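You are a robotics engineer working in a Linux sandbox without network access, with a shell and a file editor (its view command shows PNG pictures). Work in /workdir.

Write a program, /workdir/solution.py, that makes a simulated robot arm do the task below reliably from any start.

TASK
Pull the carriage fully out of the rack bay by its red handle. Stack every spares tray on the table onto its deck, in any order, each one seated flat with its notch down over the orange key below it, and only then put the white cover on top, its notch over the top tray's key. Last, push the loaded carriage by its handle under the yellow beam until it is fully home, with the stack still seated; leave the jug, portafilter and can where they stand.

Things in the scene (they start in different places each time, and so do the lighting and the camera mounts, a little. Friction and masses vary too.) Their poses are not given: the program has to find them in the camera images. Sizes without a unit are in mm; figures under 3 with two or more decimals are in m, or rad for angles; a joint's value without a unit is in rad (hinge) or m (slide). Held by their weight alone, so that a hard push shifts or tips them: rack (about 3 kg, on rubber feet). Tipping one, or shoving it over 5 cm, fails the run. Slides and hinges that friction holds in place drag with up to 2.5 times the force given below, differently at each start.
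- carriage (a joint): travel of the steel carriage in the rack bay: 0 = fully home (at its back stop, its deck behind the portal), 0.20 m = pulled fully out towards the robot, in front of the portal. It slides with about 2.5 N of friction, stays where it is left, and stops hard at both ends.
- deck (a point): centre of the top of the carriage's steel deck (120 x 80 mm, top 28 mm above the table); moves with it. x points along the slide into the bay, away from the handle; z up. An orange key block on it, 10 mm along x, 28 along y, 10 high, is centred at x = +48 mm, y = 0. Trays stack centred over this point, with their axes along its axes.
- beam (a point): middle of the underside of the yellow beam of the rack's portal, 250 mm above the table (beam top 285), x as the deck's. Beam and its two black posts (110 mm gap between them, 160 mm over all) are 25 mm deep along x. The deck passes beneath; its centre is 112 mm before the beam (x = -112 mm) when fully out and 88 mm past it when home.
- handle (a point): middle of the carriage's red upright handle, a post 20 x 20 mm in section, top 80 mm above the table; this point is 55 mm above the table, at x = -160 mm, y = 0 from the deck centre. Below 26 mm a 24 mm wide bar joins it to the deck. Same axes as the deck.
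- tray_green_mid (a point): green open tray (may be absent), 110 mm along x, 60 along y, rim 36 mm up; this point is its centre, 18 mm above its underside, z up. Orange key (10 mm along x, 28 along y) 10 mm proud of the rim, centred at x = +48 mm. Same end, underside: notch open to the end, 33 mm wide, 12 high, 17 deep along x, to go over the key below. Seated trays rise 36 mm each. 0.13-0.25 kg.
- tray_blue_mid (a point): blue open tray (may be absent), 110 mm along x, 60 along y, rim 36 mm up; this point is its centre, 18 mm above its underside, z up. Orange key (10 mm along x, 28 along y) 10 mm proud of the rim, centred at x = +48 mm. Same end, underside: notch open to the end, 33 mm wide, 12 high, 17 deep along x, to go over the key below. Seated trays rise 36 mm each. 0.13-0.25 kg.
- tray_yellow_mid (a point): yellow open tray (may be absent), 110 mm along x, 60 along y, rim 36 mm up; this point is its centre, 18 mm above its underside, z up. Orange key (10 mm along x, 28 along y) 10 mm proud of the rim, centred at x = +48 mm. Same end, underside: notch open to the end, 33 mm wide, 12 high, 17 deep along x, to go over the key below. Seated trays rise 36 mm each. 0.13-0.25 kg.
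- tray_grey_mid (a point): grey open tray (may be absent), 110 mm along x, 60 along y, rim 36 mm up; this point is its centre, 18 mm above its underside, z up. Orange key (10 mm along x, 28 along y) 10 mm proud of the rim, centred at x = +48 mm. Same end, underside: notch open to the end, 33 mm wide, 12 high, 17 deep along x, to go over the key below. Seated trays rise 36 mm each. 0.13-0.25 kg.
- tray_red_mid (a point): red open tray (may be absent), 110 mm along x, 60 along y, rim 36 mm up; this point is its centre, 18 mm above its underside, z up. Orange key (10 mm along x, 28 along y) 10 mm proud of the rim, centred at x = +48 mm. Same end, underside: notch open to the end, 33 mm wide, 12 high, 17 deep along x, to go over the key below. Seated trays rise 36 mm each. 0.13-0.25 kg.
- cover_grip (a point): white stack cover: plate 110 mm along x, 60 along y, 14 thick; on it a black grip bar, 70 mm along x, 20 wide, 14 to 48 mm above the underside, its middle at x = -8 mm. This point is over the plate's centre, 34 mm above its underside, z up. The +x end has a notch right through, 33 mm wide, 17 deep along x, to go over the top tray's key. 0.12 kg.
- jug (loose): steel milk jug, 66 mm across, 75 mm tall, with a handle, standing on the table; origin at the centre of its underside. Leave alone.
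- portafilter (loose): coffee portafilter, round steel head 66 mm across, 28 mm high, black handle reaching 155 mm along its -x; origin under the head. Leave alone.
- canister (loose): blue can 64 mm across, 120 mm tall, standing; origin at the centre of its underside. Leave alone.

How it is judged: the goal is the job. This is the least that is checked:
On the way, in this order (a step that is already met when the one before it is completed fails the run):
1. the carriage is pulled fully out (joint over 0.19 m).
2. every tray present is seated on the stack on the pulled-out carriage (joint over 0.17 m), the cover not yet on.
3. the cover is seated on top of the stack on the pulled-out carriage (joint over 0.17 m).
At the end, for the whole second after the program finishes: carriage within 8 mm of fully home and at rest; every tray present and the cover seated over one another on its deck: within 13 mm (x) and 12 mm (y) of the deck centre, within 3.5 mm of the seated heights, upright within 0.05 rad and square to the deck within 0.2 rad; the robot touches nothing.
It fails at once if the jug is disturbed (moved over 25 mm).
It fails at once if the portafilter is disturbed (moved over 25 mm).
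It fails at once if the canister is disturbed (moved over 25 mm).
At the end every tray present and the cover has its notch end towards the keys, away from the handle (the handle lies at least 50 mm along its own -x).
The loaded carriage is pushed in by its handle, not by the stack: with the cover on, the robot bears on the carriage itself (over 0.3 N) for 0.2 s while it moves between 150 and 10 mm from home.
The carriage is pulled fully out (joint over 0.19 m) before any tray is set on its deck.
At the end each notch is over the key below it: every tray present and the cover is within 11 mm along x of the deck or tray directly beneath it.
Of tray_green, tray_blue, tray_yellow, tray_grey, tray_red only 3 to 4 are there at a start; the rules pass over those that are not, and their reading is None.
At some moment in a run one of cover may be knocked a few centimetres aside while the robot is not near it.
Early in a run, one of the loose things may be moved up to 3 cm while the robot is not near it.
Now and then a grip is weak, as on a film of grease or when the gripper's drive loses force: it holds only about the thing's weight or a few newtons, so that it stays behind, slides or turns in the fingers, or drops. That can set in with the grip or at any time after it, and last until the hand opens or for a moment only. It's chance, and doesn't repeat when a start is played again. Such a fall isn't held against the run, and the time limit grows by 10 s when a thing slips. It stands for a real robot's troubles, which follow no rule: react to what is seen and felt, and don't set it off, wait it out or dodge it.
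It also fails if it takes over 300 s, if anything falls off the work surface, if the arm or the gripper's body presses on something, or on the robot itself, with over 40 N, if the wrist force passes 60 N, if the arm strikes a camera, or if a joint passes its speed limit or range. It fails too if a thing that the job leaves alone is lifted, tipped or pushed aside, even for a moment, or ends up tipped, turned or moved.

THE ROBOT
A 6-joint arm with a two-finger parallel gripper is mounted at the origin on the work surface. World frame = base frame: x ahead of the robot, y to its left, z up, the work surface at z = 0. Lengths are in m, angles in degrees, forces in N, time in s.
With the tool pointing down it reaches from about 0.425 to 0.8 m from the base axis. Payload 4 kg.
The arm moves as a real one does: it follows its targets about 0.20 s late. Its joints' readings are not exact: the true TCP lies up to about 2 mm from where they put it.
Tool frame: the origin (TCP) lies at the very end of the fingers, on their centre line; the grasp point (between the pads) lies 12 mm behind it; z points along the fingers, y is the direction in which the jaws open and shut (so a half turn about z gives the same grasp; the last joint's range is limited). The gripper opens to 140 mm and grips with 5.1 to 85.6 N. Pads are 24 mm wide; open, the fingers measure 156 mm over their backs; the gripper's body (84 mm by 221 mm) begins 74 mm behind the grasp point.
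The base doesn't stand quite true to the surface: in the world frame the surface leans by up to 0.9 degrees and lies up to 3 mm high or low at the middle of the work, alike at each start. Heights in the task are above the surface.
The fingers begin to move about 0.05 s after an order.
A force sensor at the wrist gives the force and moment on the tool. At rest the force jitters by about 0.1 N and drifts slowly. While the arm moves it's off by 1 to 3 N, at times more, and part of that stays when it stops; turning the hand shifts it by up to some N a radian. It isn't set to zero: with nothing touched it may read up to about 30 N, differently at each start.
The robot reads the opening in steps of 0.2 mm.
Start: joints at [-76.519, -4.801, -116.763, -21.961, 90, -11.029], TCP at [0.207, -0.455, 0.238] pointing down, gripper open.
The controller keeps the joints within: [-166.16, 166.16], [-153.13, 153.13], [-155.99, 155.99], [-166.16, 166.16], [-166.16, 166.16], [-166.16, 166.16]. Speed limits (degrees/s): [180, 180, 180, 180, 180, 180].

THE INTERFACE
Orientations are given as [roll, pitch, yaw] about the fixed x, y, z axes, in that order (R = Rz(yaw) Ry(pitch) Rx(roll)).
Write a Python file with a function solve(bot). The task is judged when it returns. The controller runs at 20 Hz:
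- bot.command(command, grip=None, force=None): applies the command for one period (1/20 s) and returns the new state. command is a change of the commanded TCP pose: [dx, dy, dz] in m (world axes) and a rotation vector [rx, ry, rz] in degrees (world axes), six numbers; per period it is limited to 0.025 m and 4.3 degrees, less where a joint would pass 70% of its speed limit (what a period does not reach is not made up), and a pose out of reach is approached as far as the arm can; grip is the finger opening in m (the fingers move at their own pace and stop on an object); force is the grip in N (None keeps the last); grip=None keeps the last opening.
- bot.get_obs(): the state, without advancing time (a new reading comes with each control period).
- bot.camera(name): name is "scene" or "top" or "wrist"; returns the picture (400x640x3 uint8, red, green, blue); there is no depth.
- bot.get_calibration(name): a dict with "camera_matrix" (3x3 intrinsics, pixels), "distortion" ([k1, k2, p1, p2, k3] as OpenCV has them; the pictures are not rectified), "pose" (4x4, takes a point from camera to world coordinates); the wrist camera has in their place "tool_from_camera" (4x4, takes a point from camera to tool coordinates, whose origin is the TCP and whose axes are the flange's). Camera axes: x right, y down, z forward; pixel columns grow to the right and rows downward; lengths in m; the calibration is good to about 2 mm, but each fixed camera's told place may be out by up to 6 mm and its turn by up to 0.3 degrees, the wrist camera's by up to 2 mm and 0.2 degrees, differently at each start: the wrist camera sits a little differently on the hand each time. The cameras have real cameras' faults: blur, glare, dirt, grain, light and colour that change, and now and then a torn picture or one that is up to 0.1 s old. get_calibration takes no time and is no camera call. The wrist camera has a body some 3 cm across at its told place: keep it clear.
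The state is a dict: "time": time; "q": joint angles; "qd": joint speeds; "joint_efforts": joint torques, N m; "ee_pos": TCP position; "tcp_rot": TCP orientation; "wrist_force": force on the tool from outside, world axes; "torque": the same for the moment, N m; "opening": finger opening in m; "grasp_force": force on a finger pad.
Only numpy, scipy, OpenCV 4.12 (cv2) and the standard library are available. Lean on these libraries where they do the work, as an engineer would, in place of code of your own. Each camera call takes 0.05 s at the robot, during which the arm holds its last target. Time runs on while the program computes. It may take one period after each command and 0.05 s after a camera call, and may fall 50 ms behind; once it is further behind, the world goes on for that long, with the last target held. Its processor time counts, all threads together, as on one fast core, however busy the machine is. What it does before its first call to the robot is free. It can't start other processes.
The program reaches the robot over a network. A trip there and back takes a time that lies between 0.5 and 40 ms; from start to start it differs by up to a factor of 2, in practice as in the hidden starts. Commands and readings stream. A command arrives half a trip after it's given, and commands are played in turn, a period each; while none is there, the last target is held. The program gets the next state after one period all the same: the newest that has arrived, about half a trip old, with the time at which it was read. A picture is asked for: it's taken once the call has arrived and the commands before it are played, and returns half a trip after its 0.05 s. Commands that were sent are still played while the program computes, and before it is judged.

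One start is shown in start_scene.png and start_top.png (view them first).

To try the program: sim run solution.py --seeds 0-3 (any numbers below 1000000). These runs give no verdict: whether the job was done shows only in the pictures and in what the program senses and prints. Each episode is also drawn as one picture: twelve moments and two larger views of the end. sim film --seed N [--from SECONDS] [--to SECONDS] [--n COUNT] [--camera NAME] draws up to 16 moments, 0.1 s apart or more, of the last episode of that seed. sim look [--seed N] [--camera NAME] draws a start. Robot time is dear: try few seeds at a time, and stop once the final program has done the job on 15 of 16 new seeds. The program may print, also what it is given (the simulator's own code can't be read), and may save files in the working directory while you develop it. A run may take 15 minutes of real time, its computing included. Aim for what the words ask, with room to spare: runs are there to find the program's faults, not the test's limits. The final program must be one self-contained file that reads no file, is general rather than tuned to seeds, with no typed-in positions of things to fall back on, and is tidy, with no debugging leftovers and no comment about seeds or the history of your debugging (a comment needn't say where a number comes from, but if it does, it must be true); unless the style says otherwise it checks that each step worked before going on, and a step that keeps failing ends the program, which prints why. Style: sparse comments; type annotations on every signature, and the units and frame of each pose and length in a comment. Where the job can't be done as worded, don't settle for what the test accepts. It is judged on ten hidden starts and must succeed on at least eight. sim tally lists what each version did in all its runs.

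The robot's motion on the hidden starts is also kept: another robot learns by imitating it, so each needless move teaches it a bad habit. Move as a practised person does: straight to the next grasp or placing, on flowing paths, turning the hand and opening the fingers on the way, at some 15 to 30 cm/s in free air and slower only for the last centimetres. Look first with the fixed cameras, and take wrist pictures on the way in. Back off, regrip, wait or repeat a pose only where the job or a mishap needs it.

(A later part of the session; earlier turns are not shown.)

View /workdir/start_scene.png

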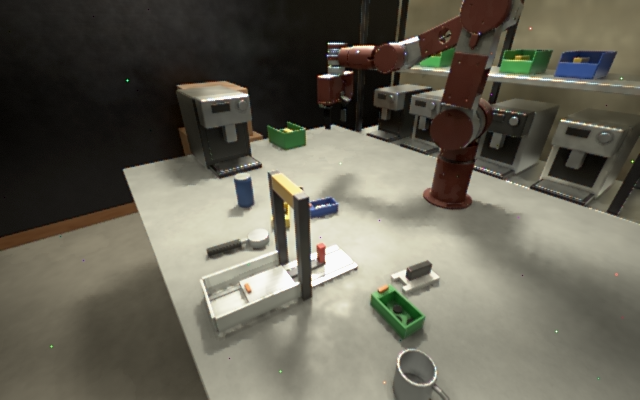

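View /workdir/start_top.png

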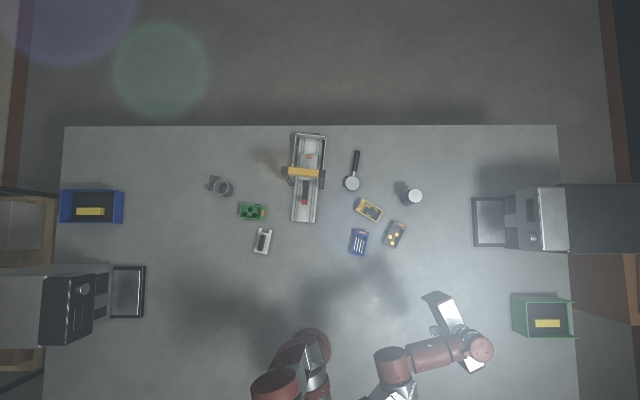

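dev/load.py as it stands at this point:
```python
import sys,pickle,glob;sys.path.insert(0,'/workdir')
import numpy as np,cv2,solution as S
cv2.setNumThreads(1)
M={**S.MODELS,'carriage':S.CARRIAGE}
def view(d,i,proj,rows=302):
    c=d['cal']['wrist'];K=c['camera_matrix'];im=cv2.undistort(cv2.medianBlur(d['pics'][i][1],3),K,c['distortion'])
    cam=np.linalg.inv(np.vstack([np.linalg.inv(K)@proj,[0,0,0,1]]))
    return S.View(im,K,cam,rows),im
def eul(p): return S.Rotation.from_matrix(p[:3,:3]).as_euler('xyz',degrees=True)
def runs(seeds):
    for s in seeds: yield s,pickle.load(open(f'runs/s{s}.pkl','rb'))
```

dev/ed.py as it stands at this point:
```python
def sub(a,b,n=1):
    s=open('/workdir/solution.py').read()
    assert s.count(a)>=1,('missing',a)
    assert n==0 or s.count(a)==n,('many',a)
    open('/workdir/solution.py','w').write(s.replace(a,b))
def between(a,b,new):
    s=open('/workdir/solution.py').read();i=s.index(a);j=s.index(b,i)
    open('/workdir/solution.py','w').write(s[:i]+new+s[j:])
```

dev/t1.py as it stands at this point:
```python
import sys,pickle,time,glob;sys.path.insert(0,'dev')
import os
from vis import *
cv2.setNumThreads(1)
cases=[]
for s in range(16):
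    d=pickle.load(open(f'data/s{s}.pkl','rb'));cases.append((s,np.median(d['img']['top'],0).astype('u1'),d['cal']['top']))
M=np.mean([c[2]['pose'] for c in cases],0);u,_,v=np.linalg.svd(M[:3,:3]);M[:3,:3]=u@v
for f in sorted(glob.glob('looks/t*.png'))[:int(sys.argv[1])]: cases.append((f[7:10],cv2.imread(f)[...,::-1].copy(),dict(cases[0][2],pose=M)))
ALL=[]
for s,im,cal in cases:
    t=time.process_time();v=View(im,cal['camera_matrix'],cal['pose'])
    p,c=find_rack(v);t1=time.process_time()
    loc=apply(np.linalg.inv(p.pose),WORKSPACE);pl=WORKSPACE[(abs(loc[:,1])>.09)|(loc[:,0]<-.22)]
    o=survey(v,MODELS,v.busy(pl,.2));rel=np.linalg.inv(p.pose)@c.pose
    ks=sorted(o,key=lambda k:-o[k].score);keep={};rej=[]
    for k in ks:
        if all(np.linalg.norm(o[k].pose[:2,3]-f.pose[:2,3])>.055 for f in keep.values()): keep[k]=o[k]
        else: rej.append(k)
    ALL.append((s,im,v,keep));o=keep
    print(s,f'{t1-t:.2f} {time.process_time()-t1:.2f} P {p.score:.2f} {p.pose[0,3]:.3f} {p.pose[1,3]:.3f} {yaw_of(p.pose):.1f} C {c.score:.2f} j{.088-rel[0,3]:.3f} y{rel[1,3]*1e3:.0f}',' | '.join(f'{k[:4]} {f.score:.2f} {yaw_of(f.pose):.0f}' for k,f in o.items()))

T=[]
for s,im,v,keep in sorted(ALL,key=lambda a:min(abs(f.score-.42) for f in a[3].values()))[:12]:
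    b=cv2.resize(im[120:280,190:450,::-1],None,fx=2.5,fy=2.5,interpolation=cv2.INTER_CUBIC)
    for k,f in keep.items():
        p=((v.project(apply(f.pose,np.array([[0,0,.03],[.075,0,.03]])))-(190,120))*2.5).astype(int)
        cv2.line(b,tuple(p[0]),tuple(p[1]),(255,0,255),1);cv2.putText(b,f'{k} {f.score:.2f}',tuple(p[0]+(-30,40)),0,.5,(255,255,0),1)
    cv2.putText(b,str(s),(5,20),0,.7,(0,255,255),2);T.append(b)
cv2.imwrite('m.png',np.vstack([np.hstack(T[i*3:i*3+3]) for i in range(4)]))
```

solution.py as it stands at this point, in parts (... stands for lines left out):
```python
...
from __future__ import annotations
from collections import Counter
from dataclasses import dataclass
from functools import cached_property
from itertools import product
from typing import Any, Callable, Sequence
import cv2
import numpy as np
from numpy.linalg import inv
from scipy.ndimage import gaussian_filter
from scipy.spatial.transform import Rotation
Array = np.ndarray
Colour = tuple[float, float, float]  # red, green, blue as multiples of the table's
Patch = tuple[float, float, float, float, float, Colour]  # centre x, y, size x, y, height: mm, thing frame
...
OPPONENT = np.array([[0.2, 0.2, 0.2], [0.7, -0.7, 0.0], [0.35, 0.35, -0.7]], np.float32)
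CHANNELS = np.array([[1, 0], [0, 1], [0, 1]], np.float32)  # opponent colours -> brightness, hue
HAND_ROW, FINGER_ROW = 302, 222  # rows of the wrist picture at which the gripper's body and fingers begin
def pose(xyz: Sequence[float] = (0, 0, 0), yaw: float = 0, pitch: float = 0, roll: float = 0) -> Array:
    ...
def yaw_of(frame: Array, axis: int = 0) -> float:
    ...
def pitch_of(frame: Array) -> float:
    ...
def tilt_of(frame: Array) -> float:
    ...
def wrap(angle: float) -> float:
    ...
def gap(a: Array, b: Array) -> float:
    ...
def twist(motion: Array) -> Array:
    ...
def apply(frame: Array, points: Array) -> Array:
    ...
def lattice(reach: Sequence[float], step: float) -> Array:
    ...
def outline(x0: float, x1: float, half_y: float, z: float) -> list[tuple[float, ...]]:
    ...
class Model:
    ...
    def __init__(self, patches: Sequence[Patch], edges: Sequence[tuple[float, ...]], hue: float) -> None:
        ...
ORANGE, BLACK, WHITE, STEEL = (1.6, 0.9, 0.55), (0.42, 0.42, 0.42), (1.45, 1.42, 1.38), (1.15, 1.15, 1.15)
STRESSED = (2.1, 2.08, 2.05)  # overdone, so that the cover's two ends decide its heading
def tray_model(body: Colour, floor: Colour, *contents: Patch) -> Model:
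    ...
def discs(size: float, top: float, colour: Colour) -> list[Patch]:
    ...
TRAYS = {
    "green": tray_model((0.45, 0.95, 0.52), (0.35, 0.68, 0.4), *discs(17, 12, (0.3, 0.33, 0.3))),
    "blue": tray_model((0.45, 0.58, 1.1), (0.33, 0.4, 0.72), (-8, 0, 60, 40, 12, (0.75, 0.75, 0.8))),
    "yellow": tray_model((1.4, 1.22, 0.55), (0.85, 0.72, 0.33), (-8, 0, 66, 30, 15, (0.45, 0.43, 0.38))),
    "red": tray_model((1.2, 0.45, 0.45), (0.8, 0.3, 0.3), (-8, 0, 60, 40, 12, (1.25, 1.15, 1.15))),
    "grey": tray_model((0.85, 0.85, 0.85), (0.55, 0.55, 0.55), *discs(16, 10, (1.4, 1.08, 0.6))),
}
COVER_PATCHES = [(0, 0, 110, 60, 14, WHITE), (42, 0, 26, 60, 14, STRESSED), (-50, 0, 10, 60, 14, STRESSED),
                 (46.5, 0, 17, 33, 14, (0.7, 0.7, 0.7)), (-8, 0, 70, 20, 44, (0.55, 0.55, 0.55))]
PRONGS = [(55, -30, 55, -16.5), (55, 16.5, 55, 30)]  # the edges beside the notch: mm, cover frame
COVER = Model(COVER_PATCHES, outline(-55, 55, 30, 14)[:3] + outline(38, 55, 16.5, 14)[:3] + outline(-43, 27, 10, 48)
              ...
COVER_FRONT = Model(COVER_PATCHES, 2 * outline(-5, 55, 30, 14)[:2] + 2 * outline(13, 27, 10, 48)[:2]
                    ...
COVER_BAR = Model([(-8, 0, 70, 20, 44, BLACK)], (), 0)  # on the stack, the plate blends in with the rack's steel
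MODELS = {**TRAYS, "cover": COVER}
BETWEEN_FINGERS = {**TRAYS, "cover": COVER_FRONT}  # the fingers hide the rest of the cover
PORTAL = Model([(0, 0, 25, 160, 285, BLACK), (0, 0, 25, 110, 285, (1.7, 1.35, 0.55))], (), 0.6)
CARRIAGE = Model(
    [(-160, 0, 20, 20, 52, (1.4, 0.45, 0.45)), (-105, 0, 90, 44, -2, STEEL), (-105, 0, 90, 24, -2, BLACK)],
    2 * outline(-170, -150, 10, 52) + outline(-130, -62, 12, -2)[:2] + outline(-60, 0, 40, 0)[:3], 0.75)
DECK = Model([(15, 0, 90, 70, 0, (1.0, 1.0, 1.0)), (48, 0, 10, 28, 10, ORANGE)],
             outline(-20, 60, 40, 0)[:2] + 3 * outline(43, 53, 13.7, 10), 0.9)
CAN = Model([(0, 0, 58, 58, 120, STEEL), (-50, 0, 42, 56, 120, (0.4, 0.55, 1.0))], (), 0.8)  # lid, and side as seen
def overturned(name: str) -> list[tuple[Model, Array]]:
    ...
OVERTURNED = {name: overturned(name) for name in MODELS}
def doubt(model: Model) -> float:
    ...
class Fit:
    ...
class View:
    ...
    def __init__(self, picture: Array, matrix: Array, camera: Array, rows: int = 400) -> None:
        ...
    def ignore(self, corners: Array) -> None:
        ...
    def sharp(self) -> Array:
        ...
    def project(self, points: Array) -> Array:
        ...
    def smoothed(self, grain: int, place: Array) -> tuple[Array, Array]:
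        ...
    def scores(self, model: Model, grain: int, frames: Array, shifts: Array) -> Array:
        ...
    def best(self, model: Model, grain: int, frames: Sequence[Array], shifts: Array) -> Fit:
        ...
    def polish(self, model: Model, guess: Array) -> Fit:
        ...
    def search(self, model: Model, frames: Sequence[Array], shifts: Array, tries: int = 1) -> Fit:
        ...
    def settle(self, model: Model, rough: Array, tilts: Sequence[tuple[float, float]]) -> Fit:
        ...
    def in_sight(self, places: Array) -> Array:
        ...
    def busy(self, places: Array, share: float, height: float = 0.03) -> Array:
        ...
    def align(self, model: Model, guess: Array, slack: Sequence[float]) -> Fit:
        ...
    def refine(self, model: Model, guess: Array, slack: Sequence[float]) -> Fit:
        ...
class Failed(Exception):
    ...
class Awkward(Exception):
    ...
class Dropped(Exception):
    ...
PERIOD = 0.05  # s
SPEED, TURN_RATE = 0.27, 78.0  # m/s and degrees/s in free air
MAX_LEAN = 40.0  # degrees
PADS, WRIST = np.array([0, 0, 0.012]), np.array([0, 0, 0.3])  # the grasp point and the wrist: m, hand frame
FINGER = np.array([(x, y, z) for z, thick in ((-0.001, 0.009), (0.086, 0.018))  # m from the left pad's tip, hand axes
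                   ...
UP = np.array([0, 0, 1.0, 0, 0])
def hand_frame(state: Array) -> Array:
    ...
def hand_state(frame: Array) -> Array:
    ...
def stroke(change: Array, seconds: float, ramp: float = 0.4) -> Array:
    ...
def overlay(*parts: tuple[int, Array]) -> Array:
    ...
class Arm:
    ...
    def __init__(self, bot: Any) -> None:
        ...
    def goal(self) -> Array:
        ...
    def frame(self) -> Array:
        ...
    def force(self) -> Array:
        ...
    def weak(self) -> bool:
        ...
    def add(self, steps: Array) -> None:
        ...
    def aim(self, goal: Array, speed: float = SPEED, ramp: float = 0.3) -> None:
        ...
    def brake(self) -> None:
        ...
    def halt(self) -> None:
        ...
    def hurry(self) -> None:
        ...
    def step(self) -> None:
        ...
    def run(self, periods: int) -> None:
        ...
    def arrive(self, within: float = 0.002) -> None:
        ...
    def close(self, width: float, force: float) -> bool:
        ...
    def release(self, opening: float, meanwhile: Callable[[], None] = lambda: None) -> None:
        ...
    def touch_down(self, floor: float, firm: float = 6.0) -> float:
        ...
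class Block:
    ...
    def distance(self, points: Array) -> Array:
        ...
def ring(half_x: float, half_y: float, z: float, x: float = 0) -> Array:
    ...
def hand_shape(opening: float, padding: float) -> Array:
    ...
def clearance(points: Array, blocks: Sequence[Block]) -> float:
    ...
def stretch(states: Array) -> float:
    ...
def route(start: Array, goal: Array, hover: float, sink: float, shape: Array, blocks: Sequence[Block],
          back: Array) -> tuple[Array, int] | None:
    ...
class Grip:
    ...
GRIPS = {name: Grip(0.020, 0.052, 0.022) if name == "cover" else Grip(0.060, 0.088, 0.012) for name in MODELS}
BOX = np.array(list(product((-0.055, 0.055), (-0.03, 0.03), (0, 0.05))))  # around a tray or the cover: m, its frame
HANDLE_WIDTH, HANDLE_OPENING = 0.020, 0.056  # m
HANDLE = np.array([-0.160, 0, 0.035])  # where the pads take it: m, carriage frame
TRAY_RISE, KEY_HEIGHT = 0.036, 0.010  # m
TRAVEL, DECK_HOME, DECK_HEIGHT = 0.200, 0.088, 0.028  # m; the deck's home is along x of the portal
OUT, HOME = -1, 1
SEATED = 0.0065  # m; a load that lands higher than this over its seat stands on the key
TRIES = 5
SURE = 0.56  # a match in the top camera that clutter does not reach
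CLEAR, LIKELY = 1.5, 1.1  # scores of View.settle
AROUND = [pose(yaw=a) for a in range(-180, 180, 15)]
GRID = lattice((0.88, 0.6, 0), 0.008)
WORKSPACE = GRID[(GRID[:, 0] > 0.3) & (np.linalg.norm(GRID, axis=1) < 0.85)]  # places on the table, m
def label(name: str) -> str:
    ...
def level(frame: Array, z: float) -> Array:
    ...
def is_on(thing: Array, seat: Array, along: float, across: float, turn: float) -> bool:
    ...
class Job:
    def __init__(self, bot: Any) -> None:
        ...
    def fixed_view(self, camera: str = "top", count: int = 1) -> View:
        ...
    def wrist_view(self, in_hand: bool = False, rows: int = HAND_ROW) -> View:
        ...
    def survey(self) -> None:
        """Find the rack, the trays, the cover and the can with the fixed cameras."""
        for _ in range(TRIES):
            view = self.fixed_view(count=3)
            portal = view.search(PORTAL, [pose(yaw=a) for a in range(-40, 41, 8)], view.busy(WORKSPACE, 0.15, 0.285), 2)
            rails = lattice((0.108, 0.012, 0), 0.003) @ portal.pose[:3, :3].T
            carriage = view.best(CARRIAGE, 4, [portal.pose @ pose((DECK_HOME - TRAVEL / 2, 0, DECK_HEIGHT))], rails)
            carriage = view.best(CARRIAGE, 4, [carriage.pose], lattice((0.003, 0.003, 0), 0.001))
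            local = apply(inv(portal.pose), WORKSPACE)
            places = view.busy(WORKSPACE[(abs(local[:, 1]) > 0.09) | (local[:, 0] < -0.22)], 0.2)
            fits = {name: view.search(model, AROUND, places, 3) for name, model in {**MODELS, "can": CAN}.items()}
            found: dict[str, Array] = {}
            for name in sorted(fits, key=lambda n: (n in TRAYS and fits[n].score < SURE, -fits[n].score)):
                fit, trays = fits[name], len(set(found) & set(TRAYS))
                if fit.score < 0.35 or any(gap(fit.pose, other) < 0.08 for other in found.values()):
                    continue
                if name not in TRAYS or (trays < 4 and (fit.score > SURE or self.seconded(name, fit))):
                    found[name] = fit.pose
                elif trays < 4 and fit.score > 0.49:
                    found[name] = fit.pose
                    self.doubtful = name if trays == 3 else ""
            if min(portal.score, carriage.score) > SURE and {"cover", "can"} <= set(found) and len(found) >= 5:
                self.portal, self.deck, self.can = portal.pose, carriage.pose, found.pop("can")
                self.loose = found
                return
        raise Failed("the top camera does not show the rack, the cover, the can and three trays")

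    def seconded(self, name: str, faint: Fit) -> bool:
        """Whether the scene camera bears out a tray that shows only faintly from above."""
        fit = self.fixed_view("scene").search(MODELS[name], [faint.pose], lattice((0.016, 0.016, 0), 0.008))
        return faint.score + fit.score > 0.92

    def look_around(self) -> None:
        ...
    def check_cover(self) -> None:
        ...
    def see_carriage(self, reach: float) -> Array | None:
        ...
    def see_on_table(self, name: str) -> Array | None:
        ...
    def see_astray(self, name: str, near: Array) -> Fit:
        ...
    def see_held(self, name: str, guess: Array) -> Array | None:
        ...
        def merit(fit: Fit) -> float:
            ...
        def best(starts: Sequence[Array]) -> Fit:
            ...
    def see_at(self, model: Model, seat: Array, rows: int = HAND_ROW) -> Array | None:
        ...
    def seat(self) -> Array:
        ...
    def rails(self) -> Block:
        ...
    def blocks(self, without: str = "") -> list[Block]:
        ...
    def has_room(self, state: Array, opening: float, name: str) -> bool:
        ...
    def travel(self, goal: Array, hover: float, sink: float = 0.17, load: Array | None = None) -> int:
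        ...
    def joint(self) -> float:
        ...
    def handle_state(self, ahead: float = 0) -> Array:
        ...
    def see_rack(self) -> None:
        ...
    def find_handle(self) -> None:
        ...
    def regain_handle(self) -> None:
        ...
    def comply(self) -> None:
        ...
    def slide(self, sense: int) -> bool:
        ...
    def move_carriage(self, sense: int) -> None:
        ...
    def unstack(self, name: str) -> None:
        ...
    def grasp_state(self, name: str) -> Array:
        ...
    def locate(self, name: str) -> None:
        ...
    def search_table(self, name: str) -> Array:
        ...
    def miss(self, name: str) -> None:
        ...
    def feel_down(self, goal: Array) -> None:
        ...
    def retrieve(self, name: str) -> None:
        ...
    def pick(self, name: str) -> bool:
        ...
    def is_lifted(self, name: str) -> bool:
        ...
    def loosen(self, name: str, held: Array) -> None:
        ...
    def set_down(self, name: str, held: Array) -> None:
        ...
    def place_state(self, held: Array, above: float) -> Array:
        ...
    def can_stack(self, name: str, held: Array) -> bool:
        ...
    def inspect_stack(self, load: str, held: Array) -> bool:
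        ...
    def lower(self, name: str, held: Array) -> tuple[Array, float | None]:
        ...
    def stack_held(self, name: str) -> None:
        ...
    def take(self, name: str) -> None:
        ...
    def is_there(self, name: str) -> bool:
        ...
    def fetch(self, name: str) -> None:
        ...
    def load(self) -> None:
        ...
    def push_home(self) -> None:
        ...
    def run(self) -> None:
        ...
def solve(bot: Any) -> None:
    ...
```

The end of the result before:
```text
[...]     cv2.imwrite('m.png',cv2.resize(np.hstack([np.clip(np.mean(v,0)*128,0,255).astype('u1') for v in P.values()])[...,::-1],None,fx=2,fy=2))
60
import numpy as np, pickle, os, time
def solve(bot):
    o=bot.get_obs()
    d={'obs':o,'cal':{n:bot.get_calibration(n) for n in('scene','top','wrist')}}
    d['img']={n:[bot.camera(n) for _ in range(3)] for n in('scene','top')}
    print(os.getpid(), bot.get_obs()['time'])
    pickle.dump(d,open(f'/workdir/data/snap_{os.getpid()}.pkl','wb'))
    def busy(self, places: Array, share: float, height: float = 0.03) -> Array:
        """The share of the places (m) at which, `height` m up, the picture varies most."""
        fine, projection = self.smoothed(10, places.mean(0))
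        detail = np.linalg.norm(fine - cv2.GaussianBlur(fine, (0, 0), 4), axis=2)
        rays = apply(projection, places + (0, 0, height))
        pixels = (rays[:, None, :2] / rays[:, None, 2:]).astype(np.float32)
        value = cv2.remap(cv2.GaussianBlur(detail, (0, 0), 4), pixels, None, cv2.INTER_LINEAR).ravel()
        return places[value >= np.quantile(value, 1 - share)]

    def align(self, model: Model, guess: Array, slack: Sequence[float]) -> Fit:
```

```bash
cd /workdir && grep -ln "looks/" dev/*.py; cat dev/t4.py | head -40; python3 -c "
import cv2;print(cv2.imread('looks/t100.png').shape)"
```

```text
dev/t1.py
dev/t2.py
exec(open('dev/t1.py').read().split("ALL=[]")[0])
V=[]
for s,im,cal in cases:
    v=View(im,cal['camera_matrix'],cal['pose']);p,c=find_rack(v)
    loc=apply(np.linalg.inv(p.pose),WORKSPACE);pl=v.busy(WORKSPACE[(abs(loc[:,1])>.09)|(loc[:,0]<-.22)],.2)
    f=v.search(COVER,AROUND,pl,3).pose
    if abs(yaw_of(f))>125 or s=='150': f=f@pose(yaw=180)
    V.append((s,v,f))
def test(name,m):
    r=[]
    for s,v,f in V:
        a=[v.search(m,[f@pose(yaw=y)],lattice((.024,.024,0),.008)).score for y in(0,180)];r.append(a[0]-a[1])
    i=np.argsort(r)[:5];print(name,[(V[k][0],round(r[k],2)) for k in i],np.median(r).round(2))
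g=lambda x:(x,x,x*.99)
for bar in(.42,.7,.9,1.1):
  for notch in(.5,.8,1):
    for z in (48,36):
      test((bar,notch,z),Model([(0,0,110,60,14,WHITE),(46.5,0,17,33,14,g(notch)),(-8,0,70,20,z,g(bar))],(),0))
for horn in (1.8,2.2):
  for bar in (.6,.9):
    test(('horn',horn,bar),Model([(0,0,110,60,14,WHITE),(42,0,26,60,14,g(horn)),(-50,0,10,60,14,g(horn)),(46.5,0,17,33,14,g(.7)),(-8,0,70,20,40,g(bar))],(),0))
(400, 640, 3)
```

```bash
cd /workdir && sed -n '1,/ALL=\[\]/p' dev/t1.py; cat > dev/t_faint.py <<'E'
import sys,glob,time;sys.path.insert(0,'dev')
from load import *
cases=[]
for s in range(16):
    d=pickle.load(open(f'data/s{s}.pkl','rb'));cases.append((str(s),np.median(d['img']['top'],0).astype('u1'),d['cal']['top']))
for s,d in runs([20,21,22,23,30,31,32,33,211]): cases.append((str(s),np.median([p[1] for p in d['pics'][:3]],0).astype('u1'),d['cal']['top']))
cal0=cases[0][2]
for f in sorted(glob.glob('looks/t*.png')): cases.append((f[7:-4],cv2.imread(f)[...,::-1].copy(),cal0))
def first(v):
    p=v.search(S.PORTAL,[S.pose(yaw=a) for a in range(-40,41,8)],v.busy(S.WORKSPACE,.15,.285),2)
    loc=S.apply(np.linalg.inv(p.pose),S.WORKSPACE);W=S.WORKSPACE[(abs(loc[:,1])>.09)|(loc[:,0]<-.22)];pl=v.busy(W,.2)
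    return W,{n:v.search(m,S.AROUND,pl,3) for n,m in {**S.MODELS,'can':S.CAN}.items()}
if __name__=='__main__':
  out=[]
  for s,im,cal in cases:
    v=S.View(im,cal['camera_matrix'],cal['pose']);W,F=first(v)
    sure={n:f for n,f in F.items() if f.score>.56 or n not in S.TRAYS};nt=len(sure)-2
    P=W[np.all([np.linalg.norm(W[:,:2]-f.pose[:2,3],axis=1)>.09 for f in sure.values()],0)]
    r=np.linalg.norm(P,axis=1);P=P[(r>.42)&(r<.8)]
    o=[];t=time.time()
    for n in S.TRAYS:
        if n not in sure:
            f=v.search(S.TRAYS[n],S.AROUND,v.busy(P,.5),3);o.append('%s %.2f(%.2f %.2f)'%(n,f.score,*f.pose[:2,3]))
    print(s,nt,'min %.2f'%min(f.score for f in sure.values()),' '.join(o),'%.2fs'%(time.time()-t),flush=True)
E
python3 dev/t_faint.py
```

```text
import sys,pickle,time,glob;sys.path.insert(0,'dev')
import os
from vis import *
cv2.setNumThreads(1)
cases=[]
for s in range(16):
    d=pickle.load(open(f'data/s{s}.pkl','rb'));cases.append((s,np.median(d['img']['top'],0).astype('u1'),d['cal']['top']))
M=np.mean([c[2]['pose'] for c in cases],0);u,_,v=np.linalg.svd(M[:3,:3]);M[:3,:3]=u@v
for f in sorted(glob.glob('looks/t*.png'))[:int(sys.argv[1])]: cases.append((f[7:10],cv2.imread(f)[...,::-1].copy(),dict(cases[0][2],pose=M)))
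ALL=[]
0 4 min 0.73 green 0.37(0.69 0.41) 0.13s
1 3 min 0.67 yellow 0.35(0.75 -0.12) red 0.30(0.43 -0.30) 0.28s
2 4 min 0.68 blue 0.35(0.71 -0.13) 0.13s
3 4 min 0.71 red 0.34(0.69 0.36) 0.12s
4 3 min 0.71 blue 0.31(0.72 0.07) yellow 0.30(0.60 -0.50) 0.27s
5 3 min 0.65 blue 0.34(0.77 0.13) yellow 0.31(0.75 -0.07) 0.27s
6 4 min 0.76 grey 0.26(0.75 0.10) 0.12s
7 4 min 0.74 red 0.22(0.50 0.12) 0.13s
8 3 min 0.75 red 0.20(0.76 -0.06) grey 0.30(0.75 0.13) 0.29s
9 3 min 0.74 yellow 0.32(0.78 0.10) grey 0.26(0.45 0.14) 0.31s
10 3 min 0.67 green 0.30(0.51 0.15) yellow 0.33(0.77 -0.12) 0.29s
11 3 min 0.74 yellow 0.53(0.46 -0.21) grey 0.35(0.49 -0.20) 0.31s
12 4 min 0.72 blue 0.37(0.73 -0.09) 0.14s
13 4 min 0.67 green 0.28(0.69 0.35) 0.14s
14 4 min 0.60 blue 0.36(0.70 0.10) 0.14s
15 4 min 0.60 red 0.25(0.69 -0.29) 0.12s
20 3 min 0.65 green 0.28(0.76 0.10) blue 0.33(0.72 -0.11) 0.25s
21 3 min 0.81 blue 0.36(0.74 0.10) grey 0.25(0.75 0.10) 0.26s
22 4 min 0.71 yellow 0.35(0.61 -0.17) 0.12s
23 3 min 0.78 blue 0.28(0.74 0.10) grey 0.32(0.67 0.08) 0.27s
30 3 min 0.74 green 0.27(0.70 0.10) grey 0.34(0.58 0.34) 0.27s
31 4 min 0.71 green 0.31(0.51 -0.25) 0.13s
32 3 min 0.63 red 0.22(0.51 0.47) grey 0.32(0.70 -0.22) 0.27s
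33 3 min 0.65 green 0.29(0.76 -0.10) blue 0.34(0.73 -0.11) 0.26s
211 3 min 0.67 blue 0.68(0.47 -0.37) yellow 0.28(0.75 -0.09) 0.27s
100 3 min 0.57 green 0.30(0.76 -0.08) yellow 0.29(0.79 0.11) 0.27s
101 3 min 0.58 yellow 0.34(0.80 0.08) red 0.31(0.47 0.31) 0.29s
102 3 min 0.61 blue 0.41(0.57 -0.13) red 0.26(0.58 -0.14) 0.27s
103 3 min 0.67 blue 0.33(0.76 -0.09) red 0.33(0.67 0.19) 0.27s
104 2 min 0.80 green 0.32(0.70 0.40) yellow 0.39(0.47 -0.40) grey 0.53(0.49 -0.37) 0.44s
105 4 min 0.58 red 0.25(0.52 0.30) 0.14s
106 4 min 0.69 green 0.27(0.77 -0.13) 0.13s
107 4 min 0.73 blue 0.33(0.76 0.15) 0.13s
108 3 min 0.60 green 0.28(0.66 0.37) yellow 0.30(0.75 -0.10) 0.27s
109 3 min 0.78 green 0.25(0.79 0.14) grey 0.27(0.79 0.10) 0.27s
110 3 min 0.63 yellow 0.36(0.69 0.22) red 0.26(0.50 0.28) 0.28s
111 3 min 0.65 blue 0.33(0.75 0.11) red 0.33(0.50 0.48) 0.30s
112 4 min 0.78 grey 0.27(0.79 0.09) 0.13s
113 4 min 0.71 red 0.22(0.45 -0.48) 0.13s
114 3 min 0.75 yellow 0.34(0.69 0.34) grey 0.28(0.75 -0.11) 0.28s
115 3 min 0.58 blue 0.37(0.67 0.40) yellow 0.29(0.79 0.12) 0.27s
116 2 min 0.72 blue 0.39(0.52 0.17) red 0.29(0.69 -0.32) grey 0.55(0.47 0.22) 0.45s
117 3 min 0.62 green 0.29(0.72 -0.13) red 0.30(0.58 0.35) 0.26s
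118 3 min 0.71 blue 0.33(0.52 0.13) red 0.32(0.72 -0.30) 0.27s
119 3 min 0.63 green 0.24(0.39 -0.30) red 0.33(0.60 0.39) 0.26s
120 3 min 0.72 green 0.68(0.45 -0.21) blue 0.34(0.73 -0.11) 0.25s
121 3 min 0.77 green 0.34(0.67 -0.18) grey 0.26(0.73 -0.09) 0.24s
122 4 min 0.67 blue 0.37(0.76 0.07) 0.12s
123 4 min 0.67 blue 0.35(0.75 0.08) 0.12s
124 4 min 0.67 grey 0.29(0.48 0.46) 0.12s
125 3 min 0.64 blue 0.34(0.78 -0.12) red 0.22(0.66 0.18) 0.28s
126 4 min 0.63 yellow 0.29(0.73 0.14) 0.12s
127 3 min 0.66 yellow 0.28(0.74 -0.07) red 0.25(0.42 -0.28) 0.27s
128 3 min 0.81 red 0.22(0.78 -0.09) grey 0.25(0.78 0.12) 0.28s
129 4 min 0.74 yellow 0.33(0.73 0.08) 0.13s
130 3 min 0.77 red 0.20(0.79 0.07) grey 0.30(0.72 -0.11) 0.27s
131 4 min 0.74 yellow 0.30(0.80 0.08) 0.13s
132 3 min 0.74 blue 0.36(0.70 -0.06) grey 0.24(0.74 -0.06) 0.27s
133 4 min 0.75 grey 0.27(0.78 -0.10) 0.13s
134 4 min 0.70 green 0.32(0.69 0.41) 0.13s
135 3 min 0.73 green 0.33(0.70 0.39) grey 0.31(0.59 -0.34) 0.27s
136 4 min 0.64 green 0.24(0.76 -0.13) 0.12s
137 3 min 0.73 red 0.26(0.30 -0.60) grey 0.29(0.79 -0.12) 0.26s
138 4 min 0.69 green 0.30(0.68 0.37) 0.12s
139 4 min 0.72 blue 0.37(0.74 0.10) 0.12s
140 3 min 0.60 yellow 0.30(0.76 -0.07) red 0.38(0.70 -0.09) 0.26s
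141 4 min 0.59 green 0.30(0.74 -0.09) 0.13s
142 3 min 0.67 green 0.24(0.76 -0.11) grey 0.26(0.76 -0.11) 0.26s
143 4 min 0.68 grey 0.30(0.74 0.21) 0.12s
144 3 min 0.70 green 0.35(0.70 0.40) grey 0.31(0.77 -0.22) 0.25s
145 4 min 0.58 blue 0.36(0.71 -0.12) 0.12s
146 3 min 0.76 red 0.28(0.43 0.14) grey 0.26(0.79 0.08) 0.26s
147 3 min 0.64 blue 0.35(0.71 0.10) red 0.32(0.65 0.31) 0.29s
148 4 min 0.68 grey 0.27(0.65 0.44) 0.13s
149 3 min 0.73 green 0.33(0.64 0.23) grey 0.33(0.48 0.46) 0.28s
150 2 min 0.62 green 0.32(0.61 0.28) yellow 0.31(0.59 0.22) grey 0.52(0.61 0.26) 0.42s
151 3 min 0.64 red 0.22(0.70 0.23) grey 0.32(0.68 -0.22) 0.26s
152 3 min 0.73 blue 0.35(0.74 -0.13) yellow 0.32(0.77 -0.11) 0.27s
153 4 min 0.63 red 0.30(0.52 0.48) 0.13s
154 3 min 0.65 green 0.27(0.76 0.13) blue 0.36(0.74 -0.09) 0.26s
155 3 min 0.66 yellow 0.36(0.63 0.42) red 0.23(0.60 0.40) 0.25s
156 3 min 0.76 blue 0.37(0.69 -0.16) grey 0.56(0.50 -0.38) 0.26s
157 3 min 0.68 green 0.30(0.73 -0.16) blue 0.36(0.74 -0.08) 0.26s
158 4 min 0.58 yellow 0.29(0.78 -0.06) 0.12s
159 4 min 0.58 green 0.32(0.69 0.38) 0.12s
```

```bash
cd /workdir && cat > dev/e23.py <<'E'
import sys,re;sys.path.insert(0,'dev')
from ed import *
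between('''            local = apply(inv(portal.pose), WORKSPACE)''','''            if min(portal.score, carriage.score) > SURE''','''            found = self.see_things(view, portal.pose)
''')
sub('''    def seconded(self''','''    def see_things(self, view: View, portal: Array) -> dict[str, Array]:
        """The poses of the trays, the cover and the can in a top view."""
        models = {**MODELS, "can": CAN}
        local = apply(inv(portal), WORKSPACE)
        table = WORKSPACE[(abs(local[:, 1]) > 0.09) | (local[:, 0] < -0.22)]
        places = view.busy(table, 0.2)
        fits = {name: view.search(model, AROUND, places, 3) for name, model in models.items()}
        sure = {name: fit.pose for name, fit in fits.items() if fit.score > SURE}
        for frame in sure.values():
            table = table[np.linalg.norm(table - frame[:3, 3], axis=1) > 0.09]
        for name in set(fits) - set(sure):  # glare can leave a thing with hardly any contrast
            if name not in TRAYS or len(set(sure) & set(TRAYS)) < 4:
                fits[name] = view.search(models[name], AROUND, view.busy(table, 0.6), 3)
        found: dict[str, Array] = {}
        self.doubtful = ""
        for name in sorted(fits, key=lambda n: (n in TRAYS and n not in sure, -fits[n].score)):
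            fit, trays = fits[name], len(set(found) & set(TRAYS))
            if fit.score < 0.35 or (name in TRAYS and trays == 4) or any(gap(fit.pose, f) < 0.08 for f in found.values()):
                continue
            signs = 2 if name not in TRAYS or fit.score > SURE else (fit.score > 0.45) + self.seconded(name, fit)
            if signs:
                found[name] = fit.pose
            if signs == 1 and trays == 3:
                self.doubtful = name
        return found

    def seconded(self''')
sub('''            if fit.score < 0.35 or (name in TRAYS and trays == 4) or any(gap(fit.pose, f) < 0.08 for f in found.values()):
''','''            overlaps = any(gap(fit.pose, other) < 0.08 for other in found.values())
            if fit.score < 0.35 or overlaps or (name in TRAYS and trays == 4):
''')
E
python3 dev/e23.py && cat > dev/t_surv.py <<'E'
import sys,glob,time;sys.path.insert(0,'dev')
from load import *
from t_faint import cases
class J(S.Job):
    def __init__(s): pass
    def fixed_view(s,camera='top',count=1):
        im,c=s.im[camera];return S.View(im,c['camera_matrix'],c['pose'])
    def seconded(s,n,f):
        if 'scene' not in s.im: s.note+=' [%s %.2f]'%(n,f.score);return False
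        g=s.fixed_view('scene').search(S.MODELS[n],[f.pose],S.lattice((.016,.016,0),.008));s.note+=' [%s %.2f+%.2f]'%(n,f.score,g.score);return S.Job.seconded(s,n,f)
rank=[]
for s,im,cal in cases:
    j=J();j.im={'top':(im,cal)};j.note=''
    if int(s)<16: d=pickle.load(open(f'data/s{s}.pkl','rb'));j.im['scene']=(d['img']['scene'][0],d['cal']['scene'])
    t=time.time()
    try: j.survey()
    except S.Failed as e: print(s,'FAILED');continue
    print(s,len(j.loose)-1,'D:'+j.doubtful if j.doubtful else '',j.note,'%.1f'%(time.time()-t),end=' | ',flush=True)
    if s in('211','120'):
        v=j.fixed_view();n='blue' if s=='211' else 'green';W=S.WORKSPACE;p=j.loose[n][:3,3]
        print('rank',[sh for sh in(.15,.2,.25,.3,.4,.5) if np.linalg.norm(v.busy(W,sh)-p,axis=1).min()<.008][:1],end=' | ')
E
python3 dev/t_surv.py
```

```text
0 4   0.7 | 1 3   [yellow 0.35+0.05] 1.2 | 2 4   0.7 | 3 4   0.7 | 4 3   1.2 | 5 3   1.3 | 6 4   0.7 | 7 4   0.7 | 8 3   1.1 | 9 3   1.1 | 10 3   1.2 | 11 4   [yellow 0.53+0.61] 1.1 | 12 4   0.7 | 13 4   0.7 | 14 4   0.7 | 15 4   0.7 | 20 3   1.1 | 21 3   [blue 0.36] 1.1 | 22 4   0.7 | 23 3   1.1 | 30 3   1.1 | 31 4   0.7 | 32 3   1.1 | 33 3   1.2 | 211 4   1.1 | rank [0.3] | 100 3   1.2 | 101 3   1.2 | 102 3   [blue 0.41] 1.2 | 103 3   1.2 | 104 3   [grey 0.53] 1.4 | 105 4   0.8 | 106 4   0.7 | 107 4   0.7 | 108 3   1.2 | 109 3   1.2 | 110 3   [yellow 0.36] 1.2 | 111 3   1.2 | 112 4   0.7 | 113 4   0.7 | 114 3   1.1 | 115 3   [blue 0.37] 1.2 | 116 3   [grey 0.55] [blue 0.39] 1.5 | 117 3   1.2 | 118 3   1.2 | 119 3   1.1 | 120 4   1.1 | rank [0.3] | 121 3   1.1 | 122 4   0.7 | 123 4   0.7 | 124 4   0.7 | 125 3   1.1 | 126 4   0.7 | 127 3   1.1 | 128 3   1.1 | 129 4   0.7 | 130 3   1.2 | 131 4   0.7 | 132 3   [blue 0.36] 1.2 | 133 4   0.7 | 134 FAILED
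135 3   1.0 | 136 4   0.6 | 137 3   1.0 | 138 4   0.6 | 139 4   0.6 | 140 3   [red 0.38] 1.0 | 141 4   0.6 | 142 3   1.0 | 143 4   0.6 | 144 3   1.0 | 145 4   0.6 | 146 3   1.0 | 147 3   1.0 | 148 4   0.6 | 149 3   1.0 | 150 3   [grey 0.52] 1.2 | 151 3   1.0 | 152 3   [blue 0.35] 1.0 | 153 4   0.6 | 154 3   [blue 0.36] 1.0 | 155 3   [yellow 0.36] 1.0 | 156 4 D:grey  [grey 0.56] 1.0 | 157 4 D:green  [green 0.48] 1.0 | 158 4   0.6 | 159 4   0.6 |
```

```bash
cd /workdir && python3 - <<'E'
import sys;sys.path.insert(0,'dev')
from load import *
from t_faint import cases
class J(S.Job):
    def __init__(s): pass
    def seconded(s,n,f): print('  sec',n,round(f.score,2),f.pose[:2,3]);return False
B=[];C=[]
for s,im,cal in cases:
    v=S.View(im,cal['camera_matrix'],cal['pose'])
    p=v.search(S.PORTAL,[S.pose(yaw=a) for a in range(-40,41,8)],v.busy(S.WORKSPACE,.15,.285),2)
    rails=S.lattice((.108,.012,0),.003)@p.pose[:3,:3].T
    c=v.best(S.CARRIAGE,4,[p.pose@S.pose((-.012,0,.028))],rails);c=v.best(S.CARRIAGE,4,[c.pose],S.lattice((.003,.003,0),.001));C.append((round(c.score,2),round(p.score,2),s))
    if s in('134','157'):
        print(s,p.score,c.score,p.pose[:2,3],c.pose[:2,3],{k:x[:2,3].round(2) for k,x in J().see_things(v,p.pose).items()})
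        B.append(cv2.resize(im[110:290,170:460,::-1],None,fx=3.3,fy=3.3,interpolation=cv2.INTER_CUBIC))
print(sorted(C)[:8],sorted(C,key=lambda c:c[1])[:5]);cv2.imwrite('m.png',np.hstack(B))
E
```

View /workdir/m.png

```text
134 0.8442562580108642 0.7518689036369324 [0.728 0.023] [0.80460073 0.0314337 ] {'cover': array([0.61, 0.27]), 'yellow': array([ 0.46, -0.2 ]), 'red': array([ 0.49, -0.34]), 'blue': array([0.49, 0.4 ]), 'grey': array([0.47, 0.24])}
  sec green 0.48 [0.719 0.42 ]
157 0.8877582550048828 0.8274582177400589 [0.702 0.024] [0.7748583  0.01957922] {'can': array([ 0.64, -0.44]), 'yellow': array([0.61, 0.27]), 'red': array([0.47, 0.23]), 'cover': array([0.5 , 0.41]), 'grey': array([ 0.48, -0.34]), 'green': array([0.72, 0.42])}
[(0.59, 0.83, '13'), (0.62, 0.81, '115'), (0.62, 0.83, '125'), (0.63, 0.87, '11'), (0.64, 0.85, '3'), (0.65, 0.85, '112'), (0.66, 0.86, '5'), (0.67, 0.79, '156')] [(0.83, 0.72, '105'), (0.81, 0.76, '108'), (0.82, 0.77, '122'), (0.75, 0.77, '127'), (0.85, 0.77, '140')]
```

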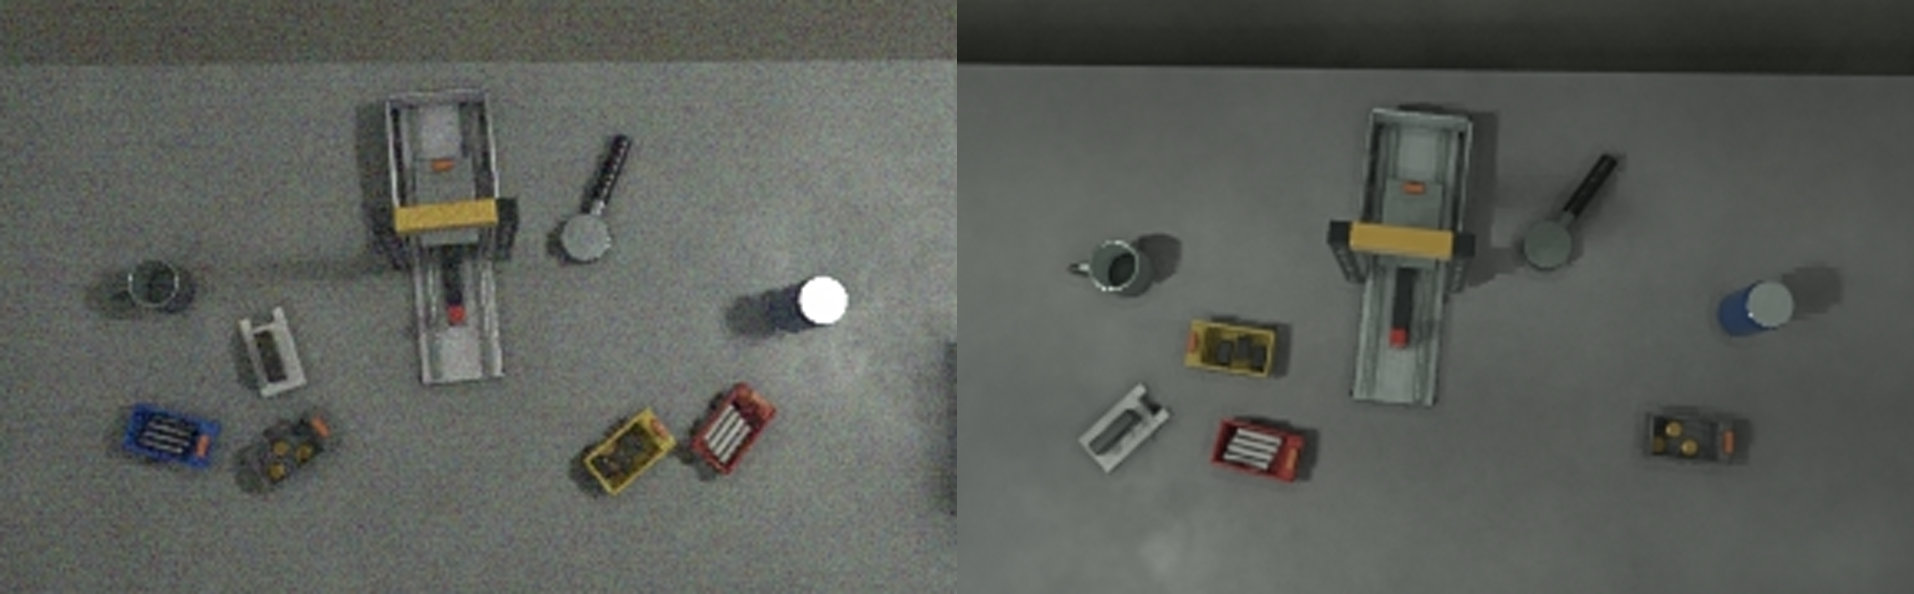

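```bash
cd /workdir && cat > dev/e24.py <<'E'
import sys,re;sys.path.insert(0,'dev')
from ed import *
between('''        sure = {name: fit.pose for name''','''    def seconded(''','''        found: dict[str, Array] = {}

        def is_wanted(name: str) -> bool:
            return name not in found and (name not in TRAYS or len(set(found) & set(TRAYS)) < 4)

        def is_free(fit: Fit) -> bool:
            return all(gap(fit.pose, other) > 0.08 for other in found.values())

        for name in sorted(fits, key=lambda n: (n == "can", -fits[n].score)):
            if fits[name].score > SURE and is_wanted(name) and is_free(fits[name]):
                found[name] = fits[name].pose
                table = table[np.linalg.norm(table - found[name][:3, 3], axis=1) > 0.09]
        in_reach = table[np.linalg.norm(table, axis=1) < 0.77]
        fits = {name: view.search(models[name], AROUND, view.busy(table if name == "can" else in_reach, 0.6), 3)
                for name in filter(is_wanted, models)}  # glare can leave a thing with hardly any contrast
        self.doubtful = ""
        for name, fit in sorted(fits.items(), key=lambda item: -item[1].score):
            if fit.score > 0.35 and is_wanted(name) and is_free(fit):
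                signs = 2 if name not in TRAYS or fit.score > SURE else (fit.score > 0.45) + self.seconded(name, fit)
                if signs == 1 and len(set(found) & set(TRAYS)) == 3:
                    self.doubtful = name
                if signs:
                    found[name] = fit.pose
        return found

''')
sub("if min(portal.score, carriage.score) > SURE and","if min(portal.score, carriage.score) > 0.45 and")
E
python3 dev/e24.py && sed -i "s/    if s in('211','120'):/    CAN.append((*j.can[:2,3].round(2),s));COV.append((*j.loose['cover'][:2,3].round(2),round(S.yaw_of(j.loose['cover'])),s));TR+=[(*f[:2,3].round(2),round(S.yaw_of(f)),n,s) for n,f in j.loose.items()]\n    if 0:/; s/^rank=\[\]/CAN=[];COV=[];TR=[]/" dev/t_surv.py && cat >> dev/t_surv.py <<'E'
c=np.array([x[:2] for x in CAN]);print('\ncan',c.min(0),c.max(0))
slots=np.array([(.6,.25),(.47,.22),(.49,.37)]);print('off slot',[t for t in TR if np.linalg.norm(slots-(t[0],abs(t[1])),axis=1).min()>.05]);print('yaw',[t for t in TR if abs(t[2])>115])
E
python3 dev/t_surv.py; awk 'length>120{print FNR": "length}' solution.py
```

```text
0 4   0.7 | 1 3   [yellow 0.35+0.05] 1.2 | 2 4   0.8 | 3 4   0.7 | 4 3   1.1 | 5 3   1.1 | 6 4   0.8 | 7 4   0.8 | 8 3   1.1 | 9 3   1.2 | 10 3   1.2 | 11 4   [yellow 0.53+0.61] 1.1 | 12 4   0.7 | 13 4   0.8 | 14 4   0.7 | 15 4   0.8 | 20 3   1.2 | 21 3   [blue 0.36] 1.1 | 22 4   0.7 | 23 3   1.1 | 30 3   1.1 | 31 4   0.8 | 32 3   1.2 | 33 3   1.0 | 211 4   0.9 | 100 3   0.9 | 101 3   0.9 | 102 3   [blue 0.41] 0.9 | 103 3   0.9 | 104 3   [grey 0.53] 1.1 | 105 4   0.7 | 106 4   0.7 | 107 4   0.7 | 108 3   1.2 | 109 3   1.2 | 110 3   [yellow 0.36] 1.1 | 111 3   1.1 | 112 4   0.8 | 113 4   0.8 | 114 3   1.2 | 115 3   1.3 | 116 3   [grey 0.55] 1.4 | 117 3   1.2 | 118 3   1.2 | 119 3   1.1 | 120 4   1.2 | 121 3   1.2 | 122 4   0.7 | 123 4   0.7 | 124 4   0.7 | 125 3   1.0 | 126 4   0.7 | 127 3   1.1 | 128 3   1.0 | 129 4   0.7 | 130 3   1.1 | 131 4   0.7 | 132 3   [blue 0.36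] 1.1 | 133 4   0.7 | 134 4   0.9 | 135 3   1.1 | 136 4   0.7 | 137 3   1.1 | 138 4   0.7 | 139 4   0.8 | 140 3   [red 0.38] 1.0 | 141 4   0.8 | 142 3   1.1 | 143 4   0.7 | 144 3   1.2 | 145 4   0.7 | 146 3   1.0 | 147 3   1.1 | 148 4   0.7 | 149 3   1.1 | 150 3   [grey 0.52] 1.4 | 151 3   1.2 | 152 3   [blue 0.35] 1.1 | 153 4   0.8 | 154 3   [blue 0.36] 1.1 | 155 3   [yellow 0.36] 1.1 | 156 4 D:grey  [grey 0.56] 1.1 | 157 3   [blue 0.36] 1.1 | 158 4   0.7 | 159 4   0.7 | 
can [ 0.6  -0.48] [ 0.7  -0.34]
off slot [(np.float64(0.64), np.float64(0.29), 86, 'red', '109')]
yaw []
```

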